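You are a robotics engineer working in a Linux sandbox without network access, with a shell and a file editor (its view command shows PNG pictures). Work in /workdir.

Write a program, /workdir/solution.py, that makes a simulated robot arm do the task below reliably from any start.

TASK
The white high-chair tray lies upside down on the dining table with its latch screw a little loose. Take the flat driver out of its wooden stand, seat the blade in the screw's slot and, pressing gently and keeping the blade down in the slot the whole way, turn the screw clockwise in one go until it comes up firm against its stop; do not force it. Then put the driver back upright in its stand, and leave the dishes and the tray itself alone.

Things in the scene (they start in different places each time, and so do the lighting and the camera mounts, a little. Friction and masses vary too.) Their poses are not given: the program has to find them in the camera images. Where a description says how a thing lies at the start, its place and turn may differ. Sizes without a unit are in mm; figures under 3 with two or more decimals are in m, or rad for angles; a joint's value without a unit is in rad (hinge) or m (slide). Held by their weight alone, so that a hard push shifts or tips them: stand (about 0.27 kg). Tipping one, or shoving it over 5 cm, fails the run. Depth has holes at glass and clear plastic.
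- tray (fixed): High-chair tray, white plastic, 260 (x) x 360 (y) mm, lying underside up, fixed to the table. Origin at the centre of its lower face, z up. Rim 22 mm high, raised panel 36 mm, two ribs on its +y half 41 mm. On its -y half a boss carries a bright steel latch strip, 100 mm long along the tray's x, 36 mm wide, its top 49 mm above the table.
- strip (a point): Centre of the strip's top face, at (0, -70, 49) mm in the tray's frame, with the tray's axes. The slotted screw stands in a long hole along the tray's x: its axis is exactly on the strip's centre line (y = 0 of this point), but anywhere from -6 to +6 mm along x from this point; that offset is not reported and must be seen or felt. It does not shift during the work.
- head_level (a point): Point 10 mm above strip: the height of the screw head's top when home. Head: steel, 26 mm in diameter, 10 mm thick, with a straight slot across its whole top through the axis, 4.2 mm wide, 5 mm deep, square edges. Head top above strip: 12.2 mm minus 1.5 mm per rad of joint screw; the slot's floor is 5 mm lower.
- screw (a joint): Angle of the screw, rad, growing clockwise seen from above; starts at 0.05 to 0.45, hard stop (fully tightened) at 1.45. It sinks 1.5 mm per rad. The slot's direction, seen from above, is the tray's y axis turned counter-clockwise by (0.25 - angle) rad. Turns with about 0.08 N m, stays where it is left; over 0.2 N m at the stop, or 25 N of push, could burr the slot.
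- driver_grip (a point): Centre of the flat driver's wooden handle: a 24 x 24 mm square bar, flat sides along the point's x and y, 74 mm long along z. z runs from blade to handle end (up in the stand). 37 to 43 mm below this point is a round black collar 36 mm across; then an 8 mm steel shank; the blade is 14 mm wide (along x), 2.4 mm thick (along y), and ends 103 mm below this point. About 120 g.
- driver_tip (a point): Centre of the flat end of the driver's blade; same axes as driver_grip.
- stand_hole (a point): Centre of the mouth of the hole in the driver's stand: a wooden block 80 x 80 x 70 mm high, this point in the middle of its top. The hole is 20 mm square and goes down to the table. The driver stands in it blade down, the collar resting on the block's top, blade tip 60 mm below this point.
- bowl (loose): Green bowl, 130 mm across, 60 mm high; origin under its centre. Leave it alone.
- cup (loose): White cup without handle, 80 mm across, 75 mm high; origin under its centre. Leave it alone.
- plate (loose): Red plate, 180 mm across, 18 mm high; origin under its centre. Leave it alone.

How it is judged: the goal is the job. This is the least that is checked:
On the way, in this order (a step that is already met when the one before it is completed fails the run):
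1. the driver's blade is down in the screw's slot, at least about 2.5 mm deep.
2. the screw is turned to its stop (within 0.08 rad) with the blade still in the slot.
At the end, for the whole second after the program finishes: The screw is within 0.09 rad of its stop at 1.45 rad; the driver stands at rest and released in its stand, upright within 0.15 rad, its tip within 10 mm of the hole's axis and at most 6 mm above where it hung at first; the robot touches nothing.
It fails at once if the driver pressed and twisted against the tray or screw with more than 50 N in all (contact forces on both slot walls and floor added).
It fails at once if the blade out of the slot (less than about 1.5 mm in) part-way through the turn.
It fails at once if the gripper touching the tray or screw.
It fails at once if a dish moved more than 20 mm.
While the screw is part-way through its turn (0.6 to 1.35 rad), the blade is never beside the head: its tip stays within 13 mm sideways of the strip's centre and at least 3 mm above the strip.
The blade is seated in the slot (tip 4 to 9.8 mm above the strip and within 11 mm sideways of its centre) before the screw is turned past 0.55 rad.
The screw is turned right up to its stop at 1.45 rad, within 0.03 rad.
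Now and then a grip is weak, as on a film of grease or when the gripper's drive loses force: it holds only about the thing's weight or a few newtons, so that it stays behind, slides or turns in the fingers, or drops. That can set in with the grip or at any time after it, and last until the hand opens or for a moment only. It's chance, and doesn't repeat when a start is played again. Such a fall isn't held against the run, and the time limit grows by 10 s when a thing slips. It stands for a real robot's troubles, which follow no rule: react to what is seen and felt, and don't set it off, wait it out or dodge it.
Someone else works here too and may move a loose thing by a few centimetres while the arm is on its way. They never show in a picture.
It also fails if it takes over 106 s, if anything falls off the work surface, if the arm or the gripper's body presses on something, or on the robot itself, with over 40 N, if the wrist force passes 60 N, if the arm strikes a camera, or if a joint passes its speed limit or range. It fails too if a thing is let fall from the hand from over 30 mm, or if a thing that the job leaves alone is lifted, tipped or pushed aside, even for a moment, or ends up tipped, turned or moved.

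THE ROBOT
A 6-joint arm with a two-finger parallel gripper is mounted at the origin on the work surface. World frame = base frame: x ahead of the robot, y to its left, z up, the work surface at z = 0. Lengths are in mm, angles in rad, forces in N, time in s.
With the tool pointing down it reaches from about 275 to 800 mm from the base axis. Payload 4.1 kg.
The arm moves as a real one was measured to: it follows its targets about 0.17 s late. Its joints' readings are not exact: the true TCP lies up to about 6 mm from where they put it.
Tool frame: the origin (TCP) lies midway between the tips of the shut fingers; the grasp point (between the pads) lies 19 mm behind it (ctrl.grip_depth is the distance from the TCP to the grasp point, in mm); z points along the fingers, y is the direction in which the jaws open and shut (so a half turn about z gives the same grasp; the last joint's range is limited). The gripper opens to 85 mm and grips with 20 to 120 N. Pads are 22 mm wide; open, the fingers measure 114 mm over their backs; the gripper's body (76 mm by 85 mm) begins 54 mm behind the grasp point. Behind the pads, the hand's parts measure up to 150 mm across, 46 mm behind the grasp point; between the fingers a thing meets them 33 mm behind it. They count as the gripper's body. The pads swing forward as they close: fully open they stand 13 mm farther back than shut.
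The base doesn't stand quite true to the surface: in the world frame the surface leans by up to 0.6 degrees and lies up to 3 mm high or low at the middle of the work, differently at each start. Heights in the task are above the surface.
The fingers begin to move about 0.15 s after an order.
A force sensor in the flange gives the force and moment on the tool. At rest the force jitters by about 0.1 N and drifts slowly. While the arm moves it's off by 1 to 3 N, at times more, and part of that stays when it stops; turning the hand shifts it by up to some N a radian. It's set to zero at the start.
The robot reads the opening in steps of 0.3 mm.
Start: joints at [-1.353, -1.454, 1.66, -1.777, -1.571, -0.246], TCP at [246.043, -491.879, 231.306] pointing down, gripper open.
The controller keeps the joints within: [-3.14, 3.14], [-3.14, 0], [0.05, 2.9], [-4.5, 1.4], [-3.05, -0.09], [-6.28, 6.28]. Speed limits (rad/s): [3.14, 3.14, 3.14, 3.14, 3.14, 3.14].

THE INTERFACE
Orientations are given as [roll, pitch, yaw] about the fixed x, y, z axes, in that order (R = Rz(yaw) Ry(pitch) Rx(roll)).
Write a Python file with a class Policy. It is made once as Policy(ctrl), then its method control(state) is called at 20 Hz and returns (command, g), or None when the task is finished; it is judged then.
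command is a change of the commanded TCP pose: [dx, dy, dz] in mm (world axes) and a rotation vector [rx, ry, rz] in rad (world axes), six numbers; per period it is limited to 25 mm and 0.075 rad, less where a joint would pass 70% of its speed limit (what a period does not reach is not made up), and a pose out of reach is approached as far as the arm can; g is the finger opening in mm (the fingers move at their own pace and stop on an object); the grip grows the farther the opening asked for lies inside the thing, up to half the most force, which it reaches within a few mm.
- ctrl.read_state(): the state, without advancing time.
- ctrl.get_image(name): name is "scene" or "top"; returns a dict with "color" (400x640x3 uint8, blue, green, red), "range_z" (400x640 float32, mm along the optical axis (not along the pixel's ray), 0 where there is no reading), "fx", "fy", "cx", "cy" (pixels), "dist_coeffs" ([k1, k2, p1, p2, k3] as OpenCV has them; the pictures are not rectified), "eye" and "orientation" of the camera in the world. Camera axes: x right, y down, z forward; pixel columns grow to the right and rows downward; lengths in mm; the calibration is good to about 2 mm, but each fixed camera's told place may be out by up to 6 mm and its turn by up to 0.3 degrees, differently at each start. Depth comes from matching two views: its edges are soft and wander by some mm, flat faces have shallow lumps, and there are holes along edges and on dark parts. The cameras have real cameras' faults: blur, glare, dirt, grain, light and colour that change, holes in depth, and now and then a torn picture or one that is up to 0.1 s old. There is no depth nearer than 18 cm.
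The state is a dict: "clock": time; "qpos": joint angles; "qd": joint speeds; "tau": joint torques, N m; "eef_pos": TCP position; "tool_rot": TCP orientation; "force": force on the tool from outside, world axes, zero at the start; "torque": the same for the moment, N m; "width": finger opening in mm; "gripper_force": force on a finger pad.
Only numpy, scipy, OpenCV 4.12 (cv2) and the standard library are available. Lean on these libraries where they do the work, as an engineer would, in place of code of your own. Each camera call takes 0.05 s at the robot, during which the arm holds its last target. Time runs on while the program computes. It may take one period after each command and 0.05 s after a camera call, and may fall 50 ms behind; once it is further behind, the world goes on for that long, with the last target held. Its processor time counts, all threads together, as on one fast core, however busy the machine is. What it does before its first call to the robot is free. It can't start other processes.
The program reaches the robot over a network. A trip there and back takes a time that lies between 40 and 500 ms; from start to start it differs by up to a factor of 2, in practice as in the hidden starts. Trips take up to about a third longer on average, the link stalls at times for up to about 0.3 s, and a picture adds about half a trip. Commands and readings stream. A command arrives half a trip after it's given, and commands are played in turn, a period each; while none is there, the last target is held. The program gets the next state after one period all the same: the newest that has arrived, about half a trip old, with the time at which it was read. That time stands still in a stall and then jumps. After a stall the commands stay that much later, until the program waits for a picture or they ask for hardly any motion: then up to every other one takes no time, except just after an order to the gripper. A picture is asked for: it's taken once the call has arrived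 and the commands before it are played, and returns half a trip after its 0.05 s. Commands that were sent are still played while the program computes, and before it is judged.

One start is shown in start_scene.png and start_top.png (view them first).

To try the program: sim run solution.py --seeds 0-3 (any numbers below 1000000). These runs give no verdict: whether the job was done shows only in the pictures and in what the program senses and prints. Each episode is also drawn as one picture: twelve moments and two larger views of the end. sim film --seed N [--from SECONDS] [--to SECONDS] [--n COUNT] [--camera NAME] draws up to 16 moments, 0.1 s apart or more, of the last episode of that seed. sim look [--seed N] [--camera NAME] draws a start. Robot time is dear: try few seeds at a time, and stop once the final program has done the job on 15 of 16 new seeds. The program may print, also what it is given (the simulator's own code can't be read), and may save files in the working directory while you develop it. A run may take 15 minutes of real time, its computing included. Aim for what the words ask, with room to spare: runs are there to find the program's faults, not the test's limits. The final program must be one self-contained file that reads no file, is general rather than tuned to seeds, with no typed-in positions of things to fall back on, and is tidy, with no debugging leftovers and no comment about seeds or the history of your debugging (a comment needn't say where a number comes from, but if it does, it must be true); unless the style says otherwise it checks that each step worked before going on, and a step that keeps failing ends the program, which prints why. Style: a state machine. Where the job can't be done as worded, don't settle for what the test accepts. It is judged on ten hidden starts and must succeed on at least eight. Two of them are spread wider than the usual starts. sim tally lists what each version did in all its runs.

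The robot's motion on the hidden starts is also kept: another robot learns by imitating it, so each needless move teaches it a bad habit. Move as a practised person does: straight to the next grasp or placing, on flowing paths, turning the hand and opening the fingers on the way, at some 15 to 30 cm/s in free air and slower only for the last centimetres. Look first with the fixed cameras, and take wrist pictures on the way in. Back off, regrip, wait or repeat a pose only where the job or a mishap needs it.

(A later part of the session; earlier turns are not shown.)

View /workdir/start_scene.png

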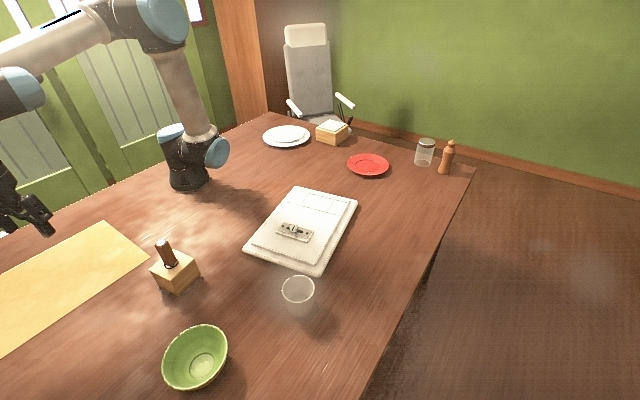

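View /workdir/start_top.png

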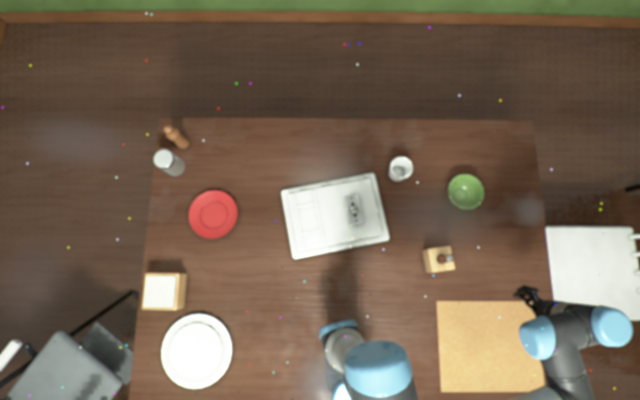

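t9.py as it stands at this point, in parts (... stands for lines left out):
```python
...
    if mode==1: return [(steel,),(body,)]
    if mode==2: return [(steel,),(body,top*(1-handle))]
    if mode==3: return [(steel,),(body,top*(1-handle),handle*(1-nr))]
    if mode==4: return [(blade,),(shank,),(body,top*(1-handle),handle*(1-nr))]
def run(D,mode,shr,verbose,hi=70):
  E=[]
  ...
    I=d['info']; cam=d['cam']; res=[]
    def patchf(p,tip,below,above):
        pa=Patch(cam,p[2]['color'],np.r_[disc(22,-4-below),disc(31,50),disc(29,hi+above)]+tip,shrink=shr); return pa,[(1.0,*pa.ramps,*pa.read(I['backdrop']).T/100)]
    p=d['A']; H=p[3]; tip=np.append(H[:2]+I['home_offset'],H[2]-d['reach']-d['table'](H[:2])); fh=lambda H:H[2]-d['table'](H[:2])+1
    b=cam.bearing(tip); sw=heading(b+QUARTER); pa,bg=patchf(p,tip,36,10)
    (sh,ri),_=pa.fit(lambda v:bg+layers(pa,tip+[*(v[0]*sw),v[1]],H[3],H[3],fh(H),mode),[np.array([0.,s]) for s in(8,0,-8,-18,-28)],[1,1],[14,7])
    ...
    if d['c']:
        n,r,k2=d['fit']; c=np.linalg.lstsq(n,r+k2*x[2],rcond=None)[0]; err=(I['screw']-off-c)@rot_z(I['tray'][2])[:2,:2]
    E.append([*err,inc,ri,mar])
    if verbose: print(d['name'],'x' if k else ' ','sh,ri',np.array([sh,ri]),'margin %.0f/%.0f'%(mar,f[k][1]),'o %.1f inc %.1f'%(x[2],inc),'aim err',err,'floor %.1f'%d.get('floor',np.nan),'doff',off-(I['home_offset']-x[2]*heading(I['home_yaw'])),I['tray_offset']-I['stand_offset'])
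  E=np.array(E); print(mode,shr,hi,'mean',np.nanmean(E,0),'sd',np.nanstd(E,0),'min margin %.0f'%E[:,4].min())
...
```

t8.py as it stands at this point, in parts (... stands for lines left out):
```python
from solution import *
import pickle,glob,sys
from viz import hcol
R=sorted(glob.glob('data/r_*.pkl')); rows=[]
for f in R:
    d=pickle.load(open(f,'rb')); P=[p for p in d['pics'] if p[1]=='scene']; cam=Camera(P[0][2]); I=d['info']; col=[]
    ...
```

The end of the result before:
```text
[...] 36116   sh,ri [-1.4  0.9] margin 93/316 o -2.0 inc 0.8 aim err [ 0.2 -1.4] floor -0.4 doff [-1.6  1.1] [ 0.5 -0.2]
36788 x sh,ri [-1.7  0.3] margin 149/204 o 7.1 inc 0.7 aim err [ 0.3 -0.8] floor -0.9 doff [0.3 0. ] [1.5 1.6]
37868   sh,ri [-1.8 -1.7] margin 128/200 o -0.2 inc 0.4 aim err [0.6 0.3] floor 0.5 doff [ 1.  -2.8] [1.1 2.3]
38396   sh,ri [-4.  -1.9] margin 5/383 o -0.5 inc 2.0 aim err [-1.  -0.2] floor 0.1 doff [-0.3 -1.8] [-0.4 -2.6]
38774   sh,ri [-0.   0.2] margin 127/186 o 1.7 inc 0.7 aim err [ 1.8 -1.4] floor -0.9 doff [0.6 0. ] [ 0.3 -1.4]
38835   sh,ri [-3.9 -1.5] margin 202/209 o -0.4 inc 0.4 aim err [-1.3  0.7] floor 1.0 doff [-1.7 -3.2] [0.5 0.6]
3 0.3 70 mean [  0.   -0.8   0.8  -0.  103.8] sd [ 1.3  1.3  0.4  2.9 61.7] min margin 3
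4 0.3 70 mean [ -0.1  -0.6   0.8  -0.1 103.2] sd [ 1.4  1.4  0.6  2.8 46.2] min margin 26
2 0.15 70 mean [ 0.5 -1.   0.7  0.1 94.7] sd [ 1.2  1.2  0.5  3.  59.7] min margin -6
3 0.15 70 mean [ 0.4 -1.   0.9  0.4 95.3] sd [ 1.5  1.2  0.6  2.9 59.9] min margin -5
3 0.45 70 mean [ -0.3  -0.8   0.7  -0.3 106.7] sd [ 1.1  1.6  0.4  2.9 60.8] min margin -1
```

```bash
cd /workdir; sed -i 's/    if mode==4: return/    if mode==5: return [(blade,),(shank,),(body,top*(1-handle))]\n&/' t9.py; cat > t10.py <<'E'
from t9 import *
D=load(); run(D,5,.3,False); run(D,5,.2,False)
for d in D:
    I=d['info']; cam=d['cam']; L=d['log']; gf=[l[3]['gripper_force'] for l in L if l[0] in('carry','inspect','aim','touch','search','turn','bring_back','insert')]
    p=d['A']; H=p[3]; tip=np.append(H[:2]+I['home_offset'],H[2]-d['reach']-d['table'](H[:2])); fh=lambda H:H[2]-d['table'](H[:2])+1
    pa=Patch(cam,p[2]['color'],np.r_[disc(22,-8),disc(31,50),disc(29,70)]+tip,shrink=.3); bg=[(1.0,*pa.ramps,*pa.read(I['backdrop']).T/100)]
    b=cam.bearing(tip)
    xy=pa.fit(lambda v:bg+layers(pa,[*v,tip[2]],H[3],H[3]+d['bt'],fh(H),5),[tip[:2]+s*heading(b) for s in(-6,0,6)],[1,1],[9,9])[0]
    out=[]
    for h,r in ((68,14),(72,13),(10,2)):
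        q=np.array([*(xy+r*heading(b)),tip[2]+h]); u,v=cam.project(q).round().astype(int); z=p[2]['range_z'][v-1:v+2,u-2:u+3]; z=z[(z>0)&(z<((q-cam.eye)@cam.R)[2]+80)]
        out.append((np.median(z)/((q-cam.eye)@cam.R)[2]-1)*(q[2]-cam.eye[2]) if len(z) else np.nan)
    s=''
    P=[p for p in d['pics'] if p[0]=='insert']
    if P:
        p=P[0]; H=p[3]; tip=np.append(H[:2]+I['home_offset'],H[2]-d['reach']-d['table'](H[:2]))
        pa=Patch(cam,p[2]['color'],np.r_[disc(22,-8),disc(31,50),disc(29,70)]+tip,shrink=.3); bg=stand_layers(pa,I['stand'])+[pa.solid(I['stand'],rectangle(10,10,70))]
        s=pa.fit(lambda v:bg+layers(pa,[*v,tip[2]],H[3],H[3]+d['bt'],fh(H),5),[tip[:2]+s*heading(H[3]) for s in(-6,0,6)],[1,1],[9,9])[0]-tip[:2]
        s=s@rot_z(H[3])[:2,:2]
    F=np.array(d['loads']); m=np.array([l[0]=='insert' for l in L]); m[:np.argmax(m)+25]=False
    print(d['name'],'dz',np.array(out),'at stand',s,'grip min %.0f'%min(gf),'ins lat %.1f'%np.hypot(*F[m,:2].T)[:-12].max(),'Tzmax %.3f'%F[np.array([l[0] in('turn','bring_back') for l in L]),3].max() if d['c'] else '')
E
OMP_NUM_THREADS=1 python3 t10.py
```

```text
5 0.3 70 mean [ -0.1  -0.6   0.7  -0.3 103.4] sd [ 1.2  1.4  0.5  2.9 45.7] min margin 26
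5 0.2 70 mean [ 0.2 -0.8  0.7 -0.1 98. ] sd [ 1.2  1.3  0.5  2.9 46.1] min margin 22
33350 dz [ -1.5  -0.9 -18.3] at stand [1.3 1. ] grip min 58 ins lat 0.2 Tzmax 0.154
34455 dz [-1.  -0.2 -4. ] at stand [ 2.  -0.1] grip min 59 ins lat 0.1 Tzmax 0.160
34763 dz [ 2.4  1.9 -6.1] at stand [1.7 1.7] grip min 59 ins lat 0.2 Tzmax 0.133
35080 dz [ -2.1  -1.9 -11.3] at stand [2.6 0.1] grip min 57 ins lat 0.2 Tzmax 0.137
35167 dz [ -0.5  -1.5 -13.9] at stand [1.4 0.9] grip min 58 ins lat 0.1 Tzmax 0.166
35261 dz [ -1.3  -2.4 -20.2] at stand [-0.9  0.6] grip min 58 ins lat 0.2 
35270 dz [ 0.6 -0.8 -9. ] at stand [ 2.7 -0.1] grip min 58 ins lat 0.1 Tzmax 0.146
35392 dz [ -2.1  -2.5 -14.1] at stand [2.2 0.6] grip min 59 ins lat 0.3 Tzmax 0.183
35456 dz [ -4.5  -3.5 -13.3] at stand [0.8 0.2] grip min 58 ins lat 0.1 Tzmax 0.138
36015 dz [-1.2  0.5 -3.2] at stand [1.8 0.4] grip min 59 ins lat 0.2 Tzmax 0.152
36116 dz [ 0.5  0.5 -1.1] at stand [-0.  -0.4] grip min 59 ins lat 0.1 Tzmax 0.153
36788 dz [ -1.2  -1.5 -15.4] at stand [ 0.3 -0. ] grip min 59 ins lat 0.1 Tzmax 0.160
37868 dz [ -1.5  -1.8 -17.7] at stand [1.6 0.6] grip min 56 ins lat 0.1 Tzmax 0.144
38396 dz [ -2.5  -2.2 -12.8] at stand [ 2.1 -0.3] grip min 59 ins lat 0.1 Tzmax 0.141
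38774 dz [ 1.8  1.  -7.4] at stand [2.5 0.6] grip min 59 ins lat 0.2 Tzmax 0.177
38835 dz [ -1.9  -2.2 -12.9] at stand [1.  0.5] grip min 58 ins lat 0.2 Tzmax 0.179
```

```bash
cd /workdir; python3 - <<'E'
import pickle,glob,numpy as np
for f in sorted(glob.glob('data/r_*.pkl')):
    I=pickle.load(open(f,'rb'))['info']
    if 'blade_turn' in I: print(f[7:12],round((I['home_yaw']+I['blade_turn']+1.57)%3.1416-1.57,2),round((I['stand'][2]+.785)%1.571-.785,2),I['stand'][:2].round(),I['tray'].round(2))
s=open('/workdir/solution.py').read()
def rep(a,b):
    global s
    assert s.count(a)==1,a
    s=s.replace(a,b)
def between(a,b,new):
    global s
    i=s.index(a); j=s.index(b,i) if b else len(s); s=s[:i]+new+s[j:]
between("def held_driver_layers","def refine_stand",'''def held_driver_layers(patch, tip, yaw, blade_yaw, finger_height):
    """The blade with its tip at (x, y, z), the shank, and one dark shape for the collar, handle and fingertips."""
    x, y, z = tip
    pose = (x, y, yaw)
    (collar,) = patch.solid(pose, disc(18, z + 60), disc(18, z + 66))
    (shiny_top,) = patch.solid(pose, disc(18, z + 66))
    (handle,) = patch.solid(pose, rectangle(12, 12, z + 66), rectangle(12, 12, z + 140))
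    fingers = [patch.solid(pose, rectangle(11, 4, finger_height, 16 * side),
                           rectangle(11, 7, finger_height + 37, 19 * side))[0] for side in (-1, 1)]
    return [patch.solid((x, y, blade_yaw), rectangle(7, 1.2, z), rectangle(7, 1.2, z + 13)),
            patch.solid(pose, disc(4, z + 13, corners=8), disc(4, z + 60, corners=8)),
            (np.max([collar, handle, *fingers], axis=0), shiny_top * (1 - handle))]


def driver_in_stand(pts, stand):
    pts = to_local(stand, pts)
    return np.sum((np.linalg.norm(pts[:, :2], axis=1) < 26) & (pts[:, 2] > 95) & (pts[:, 2] < 150)) > 20


''')
rep('''    def bearing(self, xy):''','''    def sight_ratio(self, shot, point):
        """The measured depth over the depth of a point, along its line of sight; None at a hole."""
        u, v = self.project(point).round().astype(int)
        expected = (point - self.eye) @ self.R[:, 2]
        depths = shot["range_z"][v - 1:v + 2, u - 2:u + 3]
        depths = depths[np.abs(depths - expected) < 70]
        return np.median(depths) / expected if len(depths) > 4 else None

    def bearing(self, xy):''')
between("FREE_SPEED, FREE_TURN","\n\n# -----",'''FREE_SPEED, FREE_TURN = 270.0, 1.25
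NEAR_FORCE = 20.0        # the most that an unexpected touch can give while closing in
TOUCH_FORCE, SLIDE_FORCE, TURN_FORCE = 10.0, 5.0, 6.0
SLIDE_SPEED = 3.0
TURN_RATE, CREEP_RATE = 0.35, 0.045
FIRM_RISE = 0.04         # rise over the running moment that marks the stop
JAM_TWIST = 0.16
LAST_SEARCH_TIME = 80.0
# Places around the stand's hole to try after a miss, along the hand's x and y.
POKES = [(0, 0), (0, 0), (6, 0), (-6, 0), (12, 0), (-12, 0), (0, 6), (0, -6)]
''')
between("class GiveUp",None,'''class GiveUp(Exception):
    """A step keeps failing."""


class DriverLost(Exception):
    """The fingers have closed on nothing."""


class Slipped(Exception):
    """The grip has gone weak, or the driver has moved in it."""


class Policy:
    """Each state is a generator that yields once per period and returns the next state.

    survey > approach > lower > grip > carry > inspect > aim > touch > (search) > turn
           > bring_back > insert > let_go > check
    After a slip the driver is put back and taken anew, or, during the turn, regripped in the slot.
    """

    def __init__(self, ctrl):
        self.ctrl = ctrl
        self.state = ctrl.read_state()
        self.recent = deque([self.state], maxlen=5)
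        self.pose = np.append(self.state["eef_pos"], self.state["tool_rot"][2])    # as commanded
        self.opening = OPEN
        self.wrist = Wrist()
        self.tries = Counter()
        self.failure = None
        self.step_name = None

        self.scene = self.plane = self.backdrop = None
        self.pictures = []
        self.tray = self.screw = self.slot = self.stand = self.driver = None
        self.stand_offset = None     # seen place less the arm's, by comparing the two cameras
        self.camera_offset = None    # seen place less the arm's, by seeing the held driver
        self.home_yaw = self.home_offset = None    # the hand's yaw and the seen tip less the TCP, at the grasp
        self.sightings = []

        self.holding = self.slipped = self.tightened = False
        self.grip_width = self.last_regrip = None
        self.reach = None            # from the TCP down to the blade's tip
        self.grip_offset = 0.0       # from the TCP to the driver's axis, along the hand's x
        self.blade_turn = 0.0        # from the hand's x to the blade: 0 or a quarter turn
        self.blade_is_clear = False
        self.square_yaw = None       # the hand's yaw that lays the blade along the tray's y
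        self.head_level = None       # the TCP's height with the tip on the screw's head
        self.misses = 0
        self.machine = self.run()

    def control(self, state):
        self.state = state
        self.recent.append(state)
        before = self.pose.copy()
        try:
            next(self.machine)
        except StopIteration:
            return None
        dx, dy, dz, turn = self.pose - before
        return [dx, dy, dz, 0.0, 0.0, turn], self.opening

    def run(self):
        step = self.survey
        while step is not None:
            self.step_name = step.__name__
            try:
                step = yield from step()
            except DriverLost:
                step = self.recover
            except Slipped as why:
                self.report(why)
                self.slipped = True
                step = self.regrip_in_slot if step == self.turn else self.bring_back
            except GiveUp as why:
                self.report(f"giving up: {why}")
                step = self.bring_back if self.holding and step != self.insert and not self.failure else None
                self.failure = self.failure or why
        self.report(f"FAILED: {self.failure}" if self.failure else "done")

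    def report(self, text):
        print(f"{self.state['clock']:5.1f} s  {self.step_name}: {text}")

    def retry(self, why, limit):
        self.tries[why] += 1
        if self.tries[why] > limit:
            raise GiveUp(why)
        self.report(why)

    # ---- what is felt

    @property
    def measured(self):
        return np.append(self.state["eef_pos"], nearest(self.state["tool_rot"][2], self.pose[3], 2 * np.pi))

    @property
    def load(self):
        """The force at the tip along x, y and z, and the moment about the driver's axis."""
        fx, fy, fz, twist = self.wrist.load(self.state)
        x, y = self.grip_offset / 1000 * heading(self.pose[3])
        return np.array([fx, fy, fz, twist - (x * fy - y * fx)])

    @property
    def surface(self):
        """The TCP's height at which the tip would just touch what it presses on now."""
        return self.measured[2] + max(self.load[2], 0.0) / GRIP_STIFFNESS

    @property
    def skew(self):
        """How far the handle is turned between the pads, one way or the other, going by the opening."""
        excess = self.state["width"] - SQUARE_WIDTH
        return 0.0 if excess < 0.15 else 0.02 + excess / 17.0

    @property
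    def grip_fails(self):
        return all(state["gripper_force"] < WEAK_GRIP or state["width"] > self.grip_width + 1.0
                   for state in list(self.recent)[-3:])

    # ---- what is seen

    def table(self, xy):
        return self.plane @ np.append(xy - WORK_MIDDLE[:2], 1.0)

    def hand_over(self, xy, tip_height, yaw):
        """The hand's pose that puts the driver's tip at a height over a seen place."""
        hand = xy - self.camera_offset - self.grip_offset * heading(yaw)
        return np.array([*hand, self.table(xy) + tip_height + self.reach, yaw])

    def expected_tip(self):
        xy = self.pose[:2] + self.camera_offset + self.grip_offset * heading(self.pose[3])
        return np.append(xy, self.pose[2] - self.reach - self.table(xy))

    def held_layers(self, patch, tip, blade_turn):
        fingers = self.pose[2] - self.table(self.pose[:2]) + 1.0
        return held_driver_layers(patch, tip, self.pose[3], self.pose[3] + blade_turn, fingers)

    def backdrop_layers(self, patch):
        return [(1.0, *patch.ramps, *patch.read(self.backdrop).T / 100)]

    def empty_stand_layers(self, patch):
        return stand_layers(patch, self.stand) + [patch.solid(self.stand, rectangle(10, 10, STAND_TOP))]

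    def driver_patch(self, shot, tip, below=0.0, above=0.0):
        extent = np.r_[disc(22, -4 - below), disc(31, 50), disc(29, 70 + above)] + tip
        return Patch(self.scene, shot["color"], extent, shrink=0.3)

    def find_held_driver(self, shot, background):
        """Roughly where the held driver's tip is, and how far it has slid out of the fingers, if at all."""
        expected = self.expected_tip()
        bearing = self.scene.bearing(expected)
        moves = np.array([[*heading(bearing + QUARTER), 0.0], [0.0, 0.0, 1.0]])    # across the picture, and up it
        patch = self.driver_patch(shot, expected, 40, 12)
        behind = background(patch)
        shift, _ = patch.fit(lambda v: behind + self.held_layers(patch, expected + v @ moves, self.blade_turn),
                             [np.array([0.0, rise]) for rise in (9, 0, -9, -20, -32)], [1, 1], [14, 7])
        tip = expected + shift @ moves
        handle = tip + [*(13 * heading(bearing)), 72.0]
        sight, ratio = handle - self.scene.eye, self.scene.sight_ratio(shot, handle)
        if ratio is not None:
            tip += sight * (ratio - 1)
        slid = expected[2] - tip[2]
        if abs(slid) > (11.0 if ratio is None else 7.0):
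            return tip, slid
        return tip + sight * slid / sight[2], 0.0

    def see_tip(self, shot, guess, blade_turn):
        """The place of the held driver's tip over the tray, given its height; and the cost of that fit."""
        patch = self.driver_patch(shot, guess)
        behind = self.backdrop_layers(patch)
        return patch.fit(lambda xy: behind + self.held_layers(patch, [*xy, guess[2]], blade_turn),
                         [guess[:2]], [1, 1], [10, 10])

    def add_sighting(self, tip_xy):
        """Sightings at different yaws tell the camera's offset from the driver's offset in the fingers."""
        self.sightings.append((self.pose[3], tip_xy - self.pose[:2]))
        A = np.vstack([np.c_[np.eye(2), heading(yaw)] for yaw, _ in self.sightings] + [[0.0, 0.0, 0.15]])
        b = np.concatenate([offset for _, offset in self.sightings] + [[0.0]])
        self.grip_offset = np.linalg.lstsq(A, b, rcond=None)[0][2]
        self.camera_offset = self.sightings[-1][1] - self.grip_offset * heading(self.pose[3])

    def see_stand(self, shot, contents):
        """Finds the stand again near where it was; returns how far it has moved, or None if it is not seen."""
        pts = self.scene.points(shot)
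        pts = pts[np.linalg.norm(pts[:, :2] - self.stand[:2], axis=1) < 160]
        rough = fit_stand(pts, find_stand(pts))
        if rough is None:
            self.retry("cannot see the stand", 4)
            return None
        before, self.stand = self.stand, refine_stand(self.scene, shot["color"], rough, contents)
        moved = np.linalg.norm(self.stand[:2] - before[:2])
        if moved > 4:
            self.report(f"the stand has moved {moved:.0f} mm")
        return moved

    # ---- motions

    def tick(self):
        """Lets one period pass and watches the grip."""
        yield
        if self.holding and self.state["width"] < SQUARE_WIDTH - 4:
            raise DriverLost
        if self.holding and not self.slipped and self.grip_fails:
            raise Slipped("the grip has gone weak")

    def pause(self, seconds):
        for _ in range(round(seconds / DT)):
            yield from self.tick()

    def picture(self):
        """Lets the arm come to rest and takes a picture with the scene camera."""
        yield from self.pause(0.2)
        return self.ctrl.get_image("scene")

    def glide(self, *legs, free_air=False):
        """Moves through (pose, speed) legs on one path with rounded corners."""
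        poses = np.array([self.pose] + [pose for pose, _ in legs])
        steps = np.diff(poses, axis=0)
        spans = np.maximum(np.linalg.norm(steps[:, :3], axis=1) / [speed for _, speed in legs],
                           np.abs(steps[:, 3]) / FREE_TURN)
        knots = np.append(0.0, np.cumsum(spans + 1e-6))
        times = np.arange(-4 * DT, knots[-1] + 5 * DT, DT)
        path = np.array([np.interp(times, knots, column) for column in poses.T]).T
        window = np.hanning(11)[1:-1]
        for pose in ndimage.convolve1d(path, window / window.sum(), axis=0, mode="nearest")[1:]:
            self.pose = pose.copy()
            if free_air:
                self.wrist.learn(self.state)
            yield from self.tick()

    def at_height(self, z):
        return np.array([*self.pose[:2], z, self.pose[3]])

    def twisted(self, angle):
        """The hand's pose after a turn about the driver's axis."""
        yaw = self.pose[3] + angle
        return self.pose + [*(self.grip_offset * (heading(self.pose[3]) - heading(yaw))), 0.0, angle]

    def pressing(self, force):
        """The target height that gives a force. It follows the measured pose, so delays add none."""
        return self.surface - force / STIFFNESS

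    def press(self, force):
        self.pose[2] += np.clip(self.pressing(force) - self.pose[2], -3.5 * DT, 3.5 * DT)

    def give_way(self):
        """One period of yielding to the force on the blade's flat."""
        normal = heading(self.pose[3] + self.blade_turn + QUARTER)
        self.pose[:2] += normal * np.clip(SIDE_YIELD * (self.load[:2] @ normal), -3.0, 3.0) * DT

    def settle_in_slot(self):
        self.give_way()
        self.pose = self.twisted(TWIST_YIELD * self.load[3] * DT)

    def settle_in_hole(self):
        self.pose[:2] += np.clip(2 * SIDE_YIELD * self.load[:2], -4.0, 4.0) * DT

    def drift_to(self, xy):
        self.pose[:2] += np.clip(0.3 * (xy - self.pose[:2]), -1.0, 1.0)

    def feel_down(self, lowest, force, steer=None):
        """Lowers the tool until it bears on something; returns the surface, or None on reaching lowest."""
        bearing, deadline = 0, self.state["clock"] + 20.0
        while bearing < 3:
            if self.measured[2] < lowest and not bearing:
                return None
            if self.state["clock"] > deadline:
                raise GiveUp("the tool is stuck on its way down")
            self.pose[2] -= np.clip(self.pose[2] - self.pressing(force), 0.0, 0.35 * force * DT)
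            if steer:
                steer()
            yield from self.tick()
            bearing = bearing + 1 if self.load[2] > 4.0 else 0
        return self.surface

    # ---- states: taking the driver

    def survey(self):
        """Finds the tray and the stand with both cameras."""
        top_shot, shot = self.ctrl.get_image("top"), self.ctrl.get_image("scene")
        top, self.scene = Camera(top_shot), Camera(shot)
        top_pts, pts = top.points(top_shot), self.scene.points(shot)
        # The cameras know the table's slope well, but its height less well than the base does.
        self.plane = (top.plane + self.scene.plane) / 2 * [1.0, 1.0, 0.25]
        tray, stand = find_tray(top_pts), fit_stand(pts, find_stand(np.r_[top_pts, pts]))
        if tray is None or stand is None:
            self.retry("cannot see the tray and the stand", 4)
            return self.survey
        tray, top_share = refine_tray(top, top_shot["color"], tray)
        self.tray, share = refine_tray(self.scene, shot["color"], tray)
        if top_share < 0.5 or share < 0.3 or abs(self.tray[2] - tray[2]) > 0.05:
            self.retry("the cameras disagree on the tray", 4)
            return self.survey
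        self.tray[2] = tray[2]
        self.stand = refine_stand(self.scene, shot["color"], stand, standing_driver_layers)
        self.driver = fit_standing_driver(self.scene, shot["color"], self.stand)
        from_top = refine_stand(top, top_shot["color"], self.stand, standing_driver_layers, blur=2.0)
        self.stand_offset = (self.stand - from_top)[:2] / 2
        self.pictures = [shot["color"]]
        return self.approach

    def grasp_pose(self, height, near_yaw):
        xy = self.driver[:2] - self.stand_offset
        return np.array([*xy, self.table(xy) + height, nearest(self.driver[2], near_yaw, QUARTER)])

    def approach(self):
        """Goes over the handle and looks again, as the stand may have been moved meanwhile."""
        self.opening = OPEN
        first_time = self.home_yaw is None
        near_yaw = 0.25 if first_time else self.home_yaw + self.blade_turn
        yield from self.glide((self.grasp_pose(HOVER_HEIGHT, near_yaw), FREE_SPEED), free_air=first_time)
        shot = yield from self.picture()
        moved = self.see_stand(shot, standing_driver_layers)
        if moved is None:
            return self.approach
        if not driver_in_stand(self.scene.points(shot), self.stand):
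            self.retry("the driver is not in its stand", 1)
            return self.approach
        self.pictures.append(shot["color"])
        color = shot["color"]
        if first_time and moved < 2:
            color = cv2.addWeighted(self.pictures[0], 0.5, color, 0.5, 0)
        self.driver = fit_standing_driver(self.scene, color, self.stand)
        return self.lower

    def lower(self):
        """Lowers the open fingers around the handle."""
        yaw = self.pose[3]
        yield from self.glide((self.grasp_pose(HOVER_HEIGHT - 3, yaw), 150), (self.grasp_pose(GRASP_HEIGHT, yaw), 130))
        yield from self.pause(0.1)
        self.last_regrip = None
        return self.grip

    def grip(self):
        """Grips the handle by two flats and sees where that has left the driver."""
        self.opening = SHUT
        yield from self.pause(0.4)
        shot = yield from self.picture()
        if self.screw is None:
            self.backdrop = np.sort([*self.pictures[:2], shot["color"]], axis=0)[1]
            self.screw, self.slot = find_screw(self.scene, self.backdrop, self.tray)

        patch = Patch(self.scene, shot["color"], to_world(self.driver, disc(30, 68), disc(26, 90)), shrink=0.2)
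        behind, across = stand_layers(patch, self.stand), heading(self.pose[3] + QUARTER)

        def paint(v):
            return behind + self.held_layers(patch, [*(self.driver[:2] + v[0] * across), TIP_IN_STAND], 0.0)[2:]

        (dragged,), _ = patch.fit(paint, [np.array([start]) for start in (-4.0, 0.0, 4.0)], [1], [6])
        self.home_yaw, self.home_offset = self.pose[3], self.driver[:2] + dragged * across - self.pose[:2]
        self.reach = self.pose[2] - self.table(self.stand[:2]) - TIP_IN_STAND
        self.camera_offset, self.grip_offset, self.blade_turn = self.home_offset, 0.0, 0.0

        yield from self.tick()
        for _ in range(8):    # the reading may be late
            if self.state["gripper_force"] < WEAK_GRIP:
                yield from self.tick()
        self.grip_width = self.state["width"]
        self.report(f"DBG width {self.grip_width:.1f} mm, driver dragged {dragged:.1f} mm")
        if self.grip_width < SQUARE_WIDTH - 2 or self.state["gripper_force"] < WEAK_GRIP:
            self.retry("no firm grip on the handle", 3)
            return self.let_go
        if self.skew > 0.11:
            self.retry("the handle is askew in the fingers", 6)
            return self.square_up
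        self.holding, self.slipped = True, False
        return self.carry

    def square_up(self):
        """Eases the fingers and turns them by the skew; the other way if the last turn made it worse."""
        if self.last_regrip is None:
            # The fit of the handle tends to face it to the camera more than it does.
            way = np.copysign(1.0, nearest(self.pose[3] - self.scene.bearing(self.pose), 0.0, QUARTER))
        else:
            way, skew = self.last_regrip
            way = way if self.skew < skew else -way
        self.last_regrip = way, self.skew
        turned = self.twisted(way * min(self.skew, 0.5))
        self.opening = 42.0
        yield from self.pause(0.2)
        yield from self.glide((turned, FREE_SPEED))
        return self.grip

    def recover(self):
        """The driver has left the fingers: it is taken again if it has stayed in the stand."""
        self.holding = False
        self.retry("the driver has slipped out of the fingers", 3)
        return self.let_go

    # ---- states: the screw

    def carry(self):
        """Brings the driver over the screw, its blade either flat or edge-on to the camera."""
        yaw = nearest(self.scene.bearing(self.screw), self.pose[3] + 0.6, QUARTER)
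        yield from self.glide((self.at_height(self.pose[2] + CARRY_HEIGHT - TIP_IN_STAND), 200),
                              (self.hand_over(self.screw, CARRY_HEIGHT, yaw), FREE_SPEED), free_air=True)
        return self.inspect

    def inspect(self):
        """Sees how the driver sits in the hand and which way its blade lies."""
        shot = yield from self.picture()
        tip, slid = self.find_held_driver(shot, self.backdrop_layers)
        if slid:
            raise Slipped(f"the driver has slid {slid:.0f} mm in the fingers")
        fits = {turn: self.see_tip(shot, tip, turn) for turn in (0.0, QUARTER)}
        self.blade_turn = min(fits, key=lambda turn: fits[turn][1])
        self.blade_is_clear = abs(fits[0.0][1] - fits[QUARTER][1]) > 20
        self.sightings = []
        self.add_sighting(fits[self.blade_turn][0])
        self.report(f"DBG blade {fits[QUARTER][1] - fits[0.0][1]:.1f} of {fits[0.0][1]:.0f}")
        return self.aim

    def aim(self):
        """Lines the blade up over the slot and takes a second look from close by."""
        self.square_yaw = nearest(self.tray[2] + QUARTER - self.blade_turn, self.pose[3], np.pi)
        yaw = self.square_yaw + np.clip(self.slot, -0.15, 0.15)
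        yield from self.glide((self.hand_over(self.screw, HEAD_TOP + 9, yaw), 100), free_air=True)
        shot = yield from self.picture()
        self.add_sighting(self.see_tip(shot, self.expected_tip(), self.blade_turn)[0])
        yield from self.tick()
        self.wrist.tare(list(self.recent)[-3:])
        self.report(f"DBG grip offset {self.grip_offset:.1f} cam {self.camera_offset.round(1)} slot {self.slot:.2f}")
        return self.touch

    def touch(self):
        """Lowers the blade: it lands on the head, or goes straight into the slot."""
        target = self.hand_over(self.screw, HEAD_TOP, self.pose[3])
        level = yield from self.feel_down(target[2] + 5, NEAR_FORCE, lambda: self.drift_to(target[:2]))
        if level is None:
            level = yield from self.feel_down(target[2] - SLOT_DEPTH - 3.5, TOUCH_FORCE, self.settle_in_slot)
        if level is None or level > target[2] + 5:
            raise Slipped("the blade did not meet the head where it should")
        self.head_level = level
        self.report(f"DBG landed {level - target[2]:.1f}")
        return self.turn if level < target[2] - 3.5 else self.search

    def slide_to(self, xy, yaw):
        """Slides the blade over the head; returns the hand's place and yaw where the slot was felt, or None."""
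        while self.state["clock"] < LAST_SEARCH_TIME:
            step = np.array([*xy, self.pose[2], yaw]) - self.pose
            periods = max(np.linalg.norm(step[:2]) / SLIDE_SPEED, abs(step[3]) / 0.5) / DT
            if periods < 1e-3:
                return None
            self.pose += step / max(periods, 1.0)
            self.press(SLIDE_FORCE)
            yield from self.tick()
            load = self.load
            if self.surface < self.head_level - 0.4 or np.linalg.norm(load[:2]) > 2.0 + 0.35 * load[2]:
                return self.measured[:2] + load[:2] / SIDE_STIFFNESS, self.measured[3]
            self.head_level += 0.05 * (self.surface - self.head_level)
        raise GiveUp("no time left to find the slot")

    def search(self):
        """Slides the blade to and fro across the head, at one slant after another, until it drops in."""
        best = np.clip(self.slot, -0.15, 0.15)
        slants = [best + 0.1 * k for k in (0, 0, -1, 1, -2, 2, -3, 3, -4, 4)]
        slants = [slant for slant in slants if abs(slant) < SLOT_RANGE + self.skew + 0.02]
        side, walls = 1.0, 0
        for half_span in (3.2, 7.0) if self.blade_is_clear else (4.5,):
            for slant in slants:
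                yaw = self.square_yaw + slant
                centre = self.hand_over(self.screw, HEAD_TOP, yaw)[:2]
                across = heading(yaw + self.blade_turn + QUARTER)
                felt = yield from self.slide_to(centre + across * ((self.pose[:2] - centre) @ across), yaw)
                felt = felt or (yield from self.slide_to(centre + across * side * half_span, yaw))
                side = -side
                if felt is None:
                    walls = 0
                    continue
                self.pose[:2], self.pose[3] = felt
                yield from self.pause(0.3)
                floor = yield from self.feel_down(self.head_level - SLOT_DEPTH - 1.5, TOUCH_FORCE, self.settle_in_slot)
                if floor is None:
                    raise Slipped("the hand sinks deeper than the slot allows")
                depth, walls = self.head_level - floor, walls + 1
                self.report(f"DBG felt at {(felt[0] - centre) @ across:.1f} slant {slant:.2f} depth {depth:.1f}")
                # A wall on either side with no way down means that the blade was on the slot's floor all along.
                if depth > SLOT_DEPTH - 1.2 or (walls >= 2 and depth < 0.5):
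                    return self.turn
        self.retry("cannot find the slot with the blade this way round", 2)
        self.blade_turn = QUARTER - self.blade_turn
        yield from self.glide((self.at_height(self.head_level + 9), 50))
        return self.aim

    def turn(self):
        """Turns the screw in one go, pressing gently and giving way sideways, until it comes up firm."""
        first_yaw, first_level, doubt = self.pose[3], self.surface, self.skew
        stop_yaw = self.square_yaw + SLOT_AT_STOP - SLOT_PLAY - WIND_UP
        twists, driving = deque(maxlen=3), []
        rate, twist, stalled = 0.0, 0.0, 0.0
        while True:
            left = self.pose[3] - stop_yaw
            rate = min(rate + DT, np.clip(2.0 * (left - 0.06 - doubt), CREEP_RATE, TURN_RATE))
            if self.load[2] < 1.5 or twist > JAM_TWIST:
                rate = 0.0
            self.pose = self.twisted(-rate * DT)
            self.give_way()
            self.press(TURN_FORCE + 0.4 * STIFFNESS * PITCH * rate)
            yield from self.tick()

            yaw = self.measured[3]
            twists.append(self.load[3])
            twist = np.mean(twists)
            if driving or twist > 0.04:
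                driving.append((yaw, twists[-1]))
            elif first_yaw - yaw > 0.7:
                self.retry("the blade does not drive the screw", 2)
                self.head_level = self.surface
                return self.search
            earlier = [value for at, value in driving if 0.06 < at - yaw < 0.4]
            running = np.median(earlier) if len(earlier) > 8 else 0.09
            if twist > running + FIRM_RISE and yaw < stop_yaw + 0.15 + doubt:
                break
            if not self.slipped and self.surface < first_level - SLOT_DEPTH - 0.5:
                self.slipped = True
                if self.blade_turn == 0.0:    # only then can the driver not topple out between open fingers
                    raise Slipped("the driver slides up in the fingers")
            stalled = stalled + DT if rate == 0.0 else 0.0
            if stalled > 12 or left < -0.3 - self.skew:
                raise GiveUp("the screw does not come up firm at its stop")
        self.report(f"firm at {twist:.3f} N m after {running:.3f} N m, {yaw - stop_yaw:+.3f} rad from the expected stop")
        self.tightened = True
        self.pose = self.twisted(yaw - self.pose[3])
        yield from self.tick()
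        return self.bring_back

    def regrip_in_slot(self):
        """Takes the load off and renews the grip, the driver standing in the slot between the fingers."""
        self.retry("renewing the grip", 3)
        yield from self.pause(0.4)
        eased = self.twisted(0.04 + min(self.skew, 0.6))
        eased[2] = self.surface
        yield from self.glide((eased, 20))
        self.opening = self.state["width"] + 7
        yield from self.pause(0.25)
        self.opening = SHUT
        yield from self.pause(0.9)
        self.grip_width = self.state["width"]
        floor = yield from self.feel_down(self.measured[2] - 10, TOUCH_FORCE, self.settle_in_slot)
        if floor is None:
            raise GiveUp("the blade has left the slot")
        self.slipped = False
        self.regripped = True
        return self.turn

    # ---- states: putting the driver back

    def over_hole(self, tip_height):
        poke = to_world((0, 0, self.home_yaw), [*POKES[self.misses], 0])[0, :2]
        return self.hand_over(self.stand[:2] + poke, tip_height, self.home_yaw)

    def bring_back(self):
        """Eases the twist, draws the blade out and carries the driver over the stand."""
        self.slipped |= self.regripped
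        self.camera_offset, self.misses = self.home_offset - self.grip_offset * heading(self.home_yaw), 0
        spare = 32.0 if self.slipped else 0.0    # a driver that has slipped may hang lower
        clear = self.table(self.pose[:2]) + self.reach + CARRY_HEIGHT + spare
        legs = []
        if self.expected_tip()[2] < HEAD_TOP:
            eased = self.twisted(0.09) + [0, 0, 1, 0]
            legs = [(eased, 5), (eased + [0, 0, 9, 0], 40)]
        start = legs[-1][0] if legs else self.pose
        yield from self.glide(*legs, (np.array([*start[:2], clear, start[3]]), 200),
                              (self.over_hole(CARRY_HEIGHT - 8 + spare), FREE_SPEED),
                              (self.over_hole(STAND_TOP + 12 + spare), 120))
        return self.insert

    def insert(self):
        """Looks where the hole is now, feels the blade through its mouth and sets the collar down."""
        shot = yield from self.picture()
        tip = self.expected_tip()

        def contents(patch, pose):
            return [patch.solid(pose, rectangle(10, 10, STAND_TOP)), *self.held_layers(patch, tip, self.blade_turn)]

        if self.see_stand(shot, contents) is None:
            return self.insert
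        unsure = self.slipped or self.misses > 0
        if unsure:
            seen, slid = self.find_held_driver(shot, self.empty_stand_layers)
            self.camera_offset = self.camera_offset + (seen - tip)[:2]
            self.reach += slid
        above = self.over_hole(STAND_TOP + (12 if unsure else 4))
        yield from self.glide((np.array([*above[:2], self.pose[2] - 2, above[3]]), 120), (above, 60))
        self.wrist.tare(self.recent)

        seated = self.over_hole(TIP_IN_STAND)[2]
        if unsure:
            level = yield from self.feel_down(seated - 20, 1.4 * NEAR_FORCE, self.settle_in_hole)
        else:
            level = yield from self.feel_down(self.over_hole(STAND_TOP - 1.5)[2], NEAR_FORCE)
            if level is None:
                yield from self.glide((self.at_height(seated + 1.5), 90))
                level = yield from self.feel_down(seated - 20, TOUCH_FORCE)
        if level is None:
            raise GiveUp("the collar does not come to rest on the stand")
        self.report(f"DBG seat {level - seated:.1f}")
        if level > seated + 20:
            self.retry("the blade has missed the hole", len(POKES) - 1)
            self.misses += 1
            yield from self.glide((self.at_height(max(level, above[2]) + 8), 60))
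            return self.insert
        self.pose[2] = level
        return self.let_go

    def let_go(self):
        """Opens the fingers and rises clear of the handle."""
        self.holding, self.regripped, self.opening = False, False, OPEN
        yield from self.pause(0.35)
        yield from self.glide((self.at_height(max(self.table(self.pose[:2]) + HOVER_HEIGHT, self.pose[2])), 180))
        if self.tightened or self.failure:
            return self.check
        self.retry("taking the driver anew", 4)
        return self.approach

    def check(self):
        """Sees that the driver stands in the stand."""
        shot = yield from self.picture()
        if not driver_in_stand(self.scene.points(shot), self.stand):
            raise GiveUp("the driver is not upright in its stand")
        return None
''')
rep("self.holding = self.slipped = self.tightened = False","self.holding = self.slipped = self.regripped = self.tightened = False")
open('/workdir/solution.py','w').write(s)
E
bash dev.sh 5,11,12,15-19
```

```text
33350 -0.44 -0.51 [ 389. -393.] [ 6.5625e+02  8.6320e+01 -1.6000e-01]
34455 0.03 0.22 [ 393. -451.] [ 5.4313e+02  3.1790e+01 -2.8000e-01]
34763 0.41 0.09 [ 560. -426.] [ 5.7975e+02  7.3930e+01 -2.7000e-01]
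35080 0.77 0.27 [ 562. -238.] [ 5.7662e+02  2.1645e+02 -2.5000e-01]
35167 0.87 0.55 [ 559. -307.] [ 6.1376e+02  7.3690e+01 -2.4000e-01]
35261 0.75 0.21 [ 376. -358.] [ 5.5534e+02  1.0162e+02 -1.3000e-01]
35270 -0.11 -0.19 [ 444. -290.] [6.3002e+02 2.6688e+02 2.7000e-01]
35392 -0.1 0.17 [ 561. -283.] [ 4.9762e+02  2.2337e+02 -1.9000e-01]
35456 -0.08 -0.11 [ 451. -286.] [4.995e+02 1.654e+02 5.000e-02]
36015 -0.14 0.37 [ 478. -375.] [ 6.1252e+02  4.4860e+01 -2.9000e-01]
36116 0.55 0.2 [ 558. -271.] [ 5.5314e+02 -9.9800e+00  1.6000e-01]
36788 0.79 0.56 [ 637. -221.] [5.8523e+02 1.6841e+02 2.2000e-01]
37868 -0.46 -0.34 [ 434. -411.] [4.9620e+02 1.3562e+02 1.7000e-01]
38396 0.42 0.5 [ 525. -307.] [ 6.4193e+02  4.2920e+01 -1.4000e-01]
38774 0.04 -0.11 [ 465. -356.] [ 5.8037e+02  5.6150e+01 -2.1000e-01]
38835 0.29 -0.05 [ 479. -347.] [ 5.9520e+02  1.0389e+02 -7.0000e-02]
seed 5: ran (2.38 s, 0.31 s of it while the program computed)
  peaks (forces smoothed over 0.04 s; joint_speed as a share of its limit): {'wrist_N': 0.03, 'joint_speed': 0.0}
  printed:
    Traceback (most recent call last):
      File "/workdir/dev.py", line 1032, in control
        try: r=super().control(st)
               ~~~~~~~~~~~~~~~^^^^
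      File "/workdir/dev.py", line 456, in control
        next(self.machine)
        ~~~~^^^^^^^^^^^^^^
      File "/workdir/dev.py", line 467, in run
        step = yield from step()
               ^^^^^^^^^^^^^^^^^
    TypeError: 'method' object is not iterable
    log r_35261
seed 11: ran (2.25 s, 0.34 s of it while the program computed)
  peaks (forces smoothed over 0.04 s; joint_speed as a share of its limit): {'wrist_N': 0.03, 'joint_speed': 0.0}
  printed:
    Traceback (most recent call last):
      File "/workdir/dev.py", line 1032, in control
        try: r=super().control(st)
               ~~~~~~~~~~~~~~~^^^^
      File "/workdir/dev.py", line 456, in control
        next(self.machine)
        ~~~~^^^^^^^^^^^^^^
      File "/workdir/dev.py", line 467, in run
        step = yield from step()
               ^^^^^^^^^^^^^^^^^
    TypeError: 'method' object is not iterable
    log r_34455
seed 12: ran (2.24 s, 0.3 s of it while the program computed)
  peaks (forces smoothed over 0.04 s; joint_speed as a share of its limit): {'wrist_N': 0.02, 'joint_speed': 0.0}
  printed:
    Traceback (most recent call last):
      File "/workdir/dev.py", line 1032, in control
        try: r=super().control(st)
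               ~~~~~~~~~~~~~~~^^^^
      File "/workdir/dev.py", line 456, in control
        next(self.machine)
        ~~~~^^^^^^^^^^^^^^
      File "/workdir/dev.py", line 467, in run
        step = yield from step()
               ^^^^^^^^^^^^^^^^^
    TypeError: 'method' object is not iterable
    log r_35392
seed 15: ran (2.33 s, 0.38 s of it while the program computed)
  peaks (forces smoothed over 0.04 s; joint_speed as a share of its limit): {'wrist_N': 0.01, 'joint_speed': 0.0}
  printed:
    Traceback (most recent call last):
      File "/workdir/dev.py", line 1032, in control
        try: r=super().control(st)
               ~~~~~~~~~~~~~~~^^^^
      File "/workdir/dev.py", line 456, in control
        next(self.machine)
        ~~~~^^^^^^^^^^^^^^
      File "/workdir/dev.py", line 467, in run
        step = yield from step()
               ^^^^^^^^^^^^^^^^^
    TypeError: 'method' object is not iterable
    log r_34763
seed 16: ran (2.16 s, 0.33 s of it while the program computed)
  peaks (forces smoothed over 0.04 s; joint_speed as a share of its limit): {'wrist_N': 0.02, 'joint_speed': 0.0}
  printed:
    Traceback (most recent call last):
      File "/workdir/dev.py", line 1032, in control
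        try: r=super().control(st)
               ~~~~~~~~~~~~~~~^^^^
      File "/workdir/dev.py", line 456, in control
        next(self.machine)
        ~~~~^^^^^^^^^^^^^^
      File "/workdir/dev.py", line 467, in run
        step = yield from step()
               ^^^^^^^^^^^^^^^^^
    TypeError: 'method' object is not iterable
    log r_35524
seed 17: ran (2.27 s, 0.33 s of it while the program computed)
  peaks (forces smoothed over 0.04 s; joint_speed as a share of its limit): {'wrist_N': 0.01, 'joint_speed': 0.0}
  printed:
    Traceback (most recent call last):
      File "/workdir/dev.py", line 1032, in control
        try: r=super().control(st)
               ~~~~~~~~~~~~~~~^^^^
      File "/workdir/dev.py", line 456, in control
        next(self.machine)
        ~~~~^^^^^^^^^^^^^^
      File "/workdir/dev.py", line 467, in run
        step = yield from step()
               ^^^^^^^^^^^^^^^^^
    TypeError: 'method' object is not iterable
    log r_37772
seed 18: ran (2.36 s, 0.34 s of it while the program computed)
  peaks (forces smoothed over 0.04 s; joint_speed as a share of its limit): {'wrist_N': 0.02, 'joint_speed': 0.0}
  printed:
    Traceback (most recent call last):
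      File "/workdir/dev.py", line 1032, in control
        try: r=super().control(st)
               ~~~~~~~~~~~~~~~^^^^
      File "/workdir/dev.py", line 456, in control
        next(self.machine)
        ~~~~^^^^^^^^^^^^^^
      File "/workdir/dev.py", line 467, in run
        step = yield from step()
               ^^^^^^^^^^^^^^^^^
    TypeError: 'method' object is not iterable
    log r_35275
seed 19: ran (2.38 s, 0.33 s of it while the program computed)
  peaks (forces smoothed over 0.04 s; joint_speed as a share of its limit): {'wrist_N': 0.02, 'joint_speed': 0.0}
  printed:
    Traceback (most recent call last):
      File "/workdir/dev.py", line 1032, in control
        try: r=super().control(st)
               ~~~~~~~~~~~~~~~^^^^
      File "/workdir/dev.py", line 456, in control
        next(self.machine)
        ~~~~^^^^^^^^^^^^^^
      File "/workdir/dev.py", line 467, in run
        step = yield from step()
               ^^^^^^^^^^^^^^^^^
    TypeError: 'method' object is not iterable
    log r_36898
8 run
```

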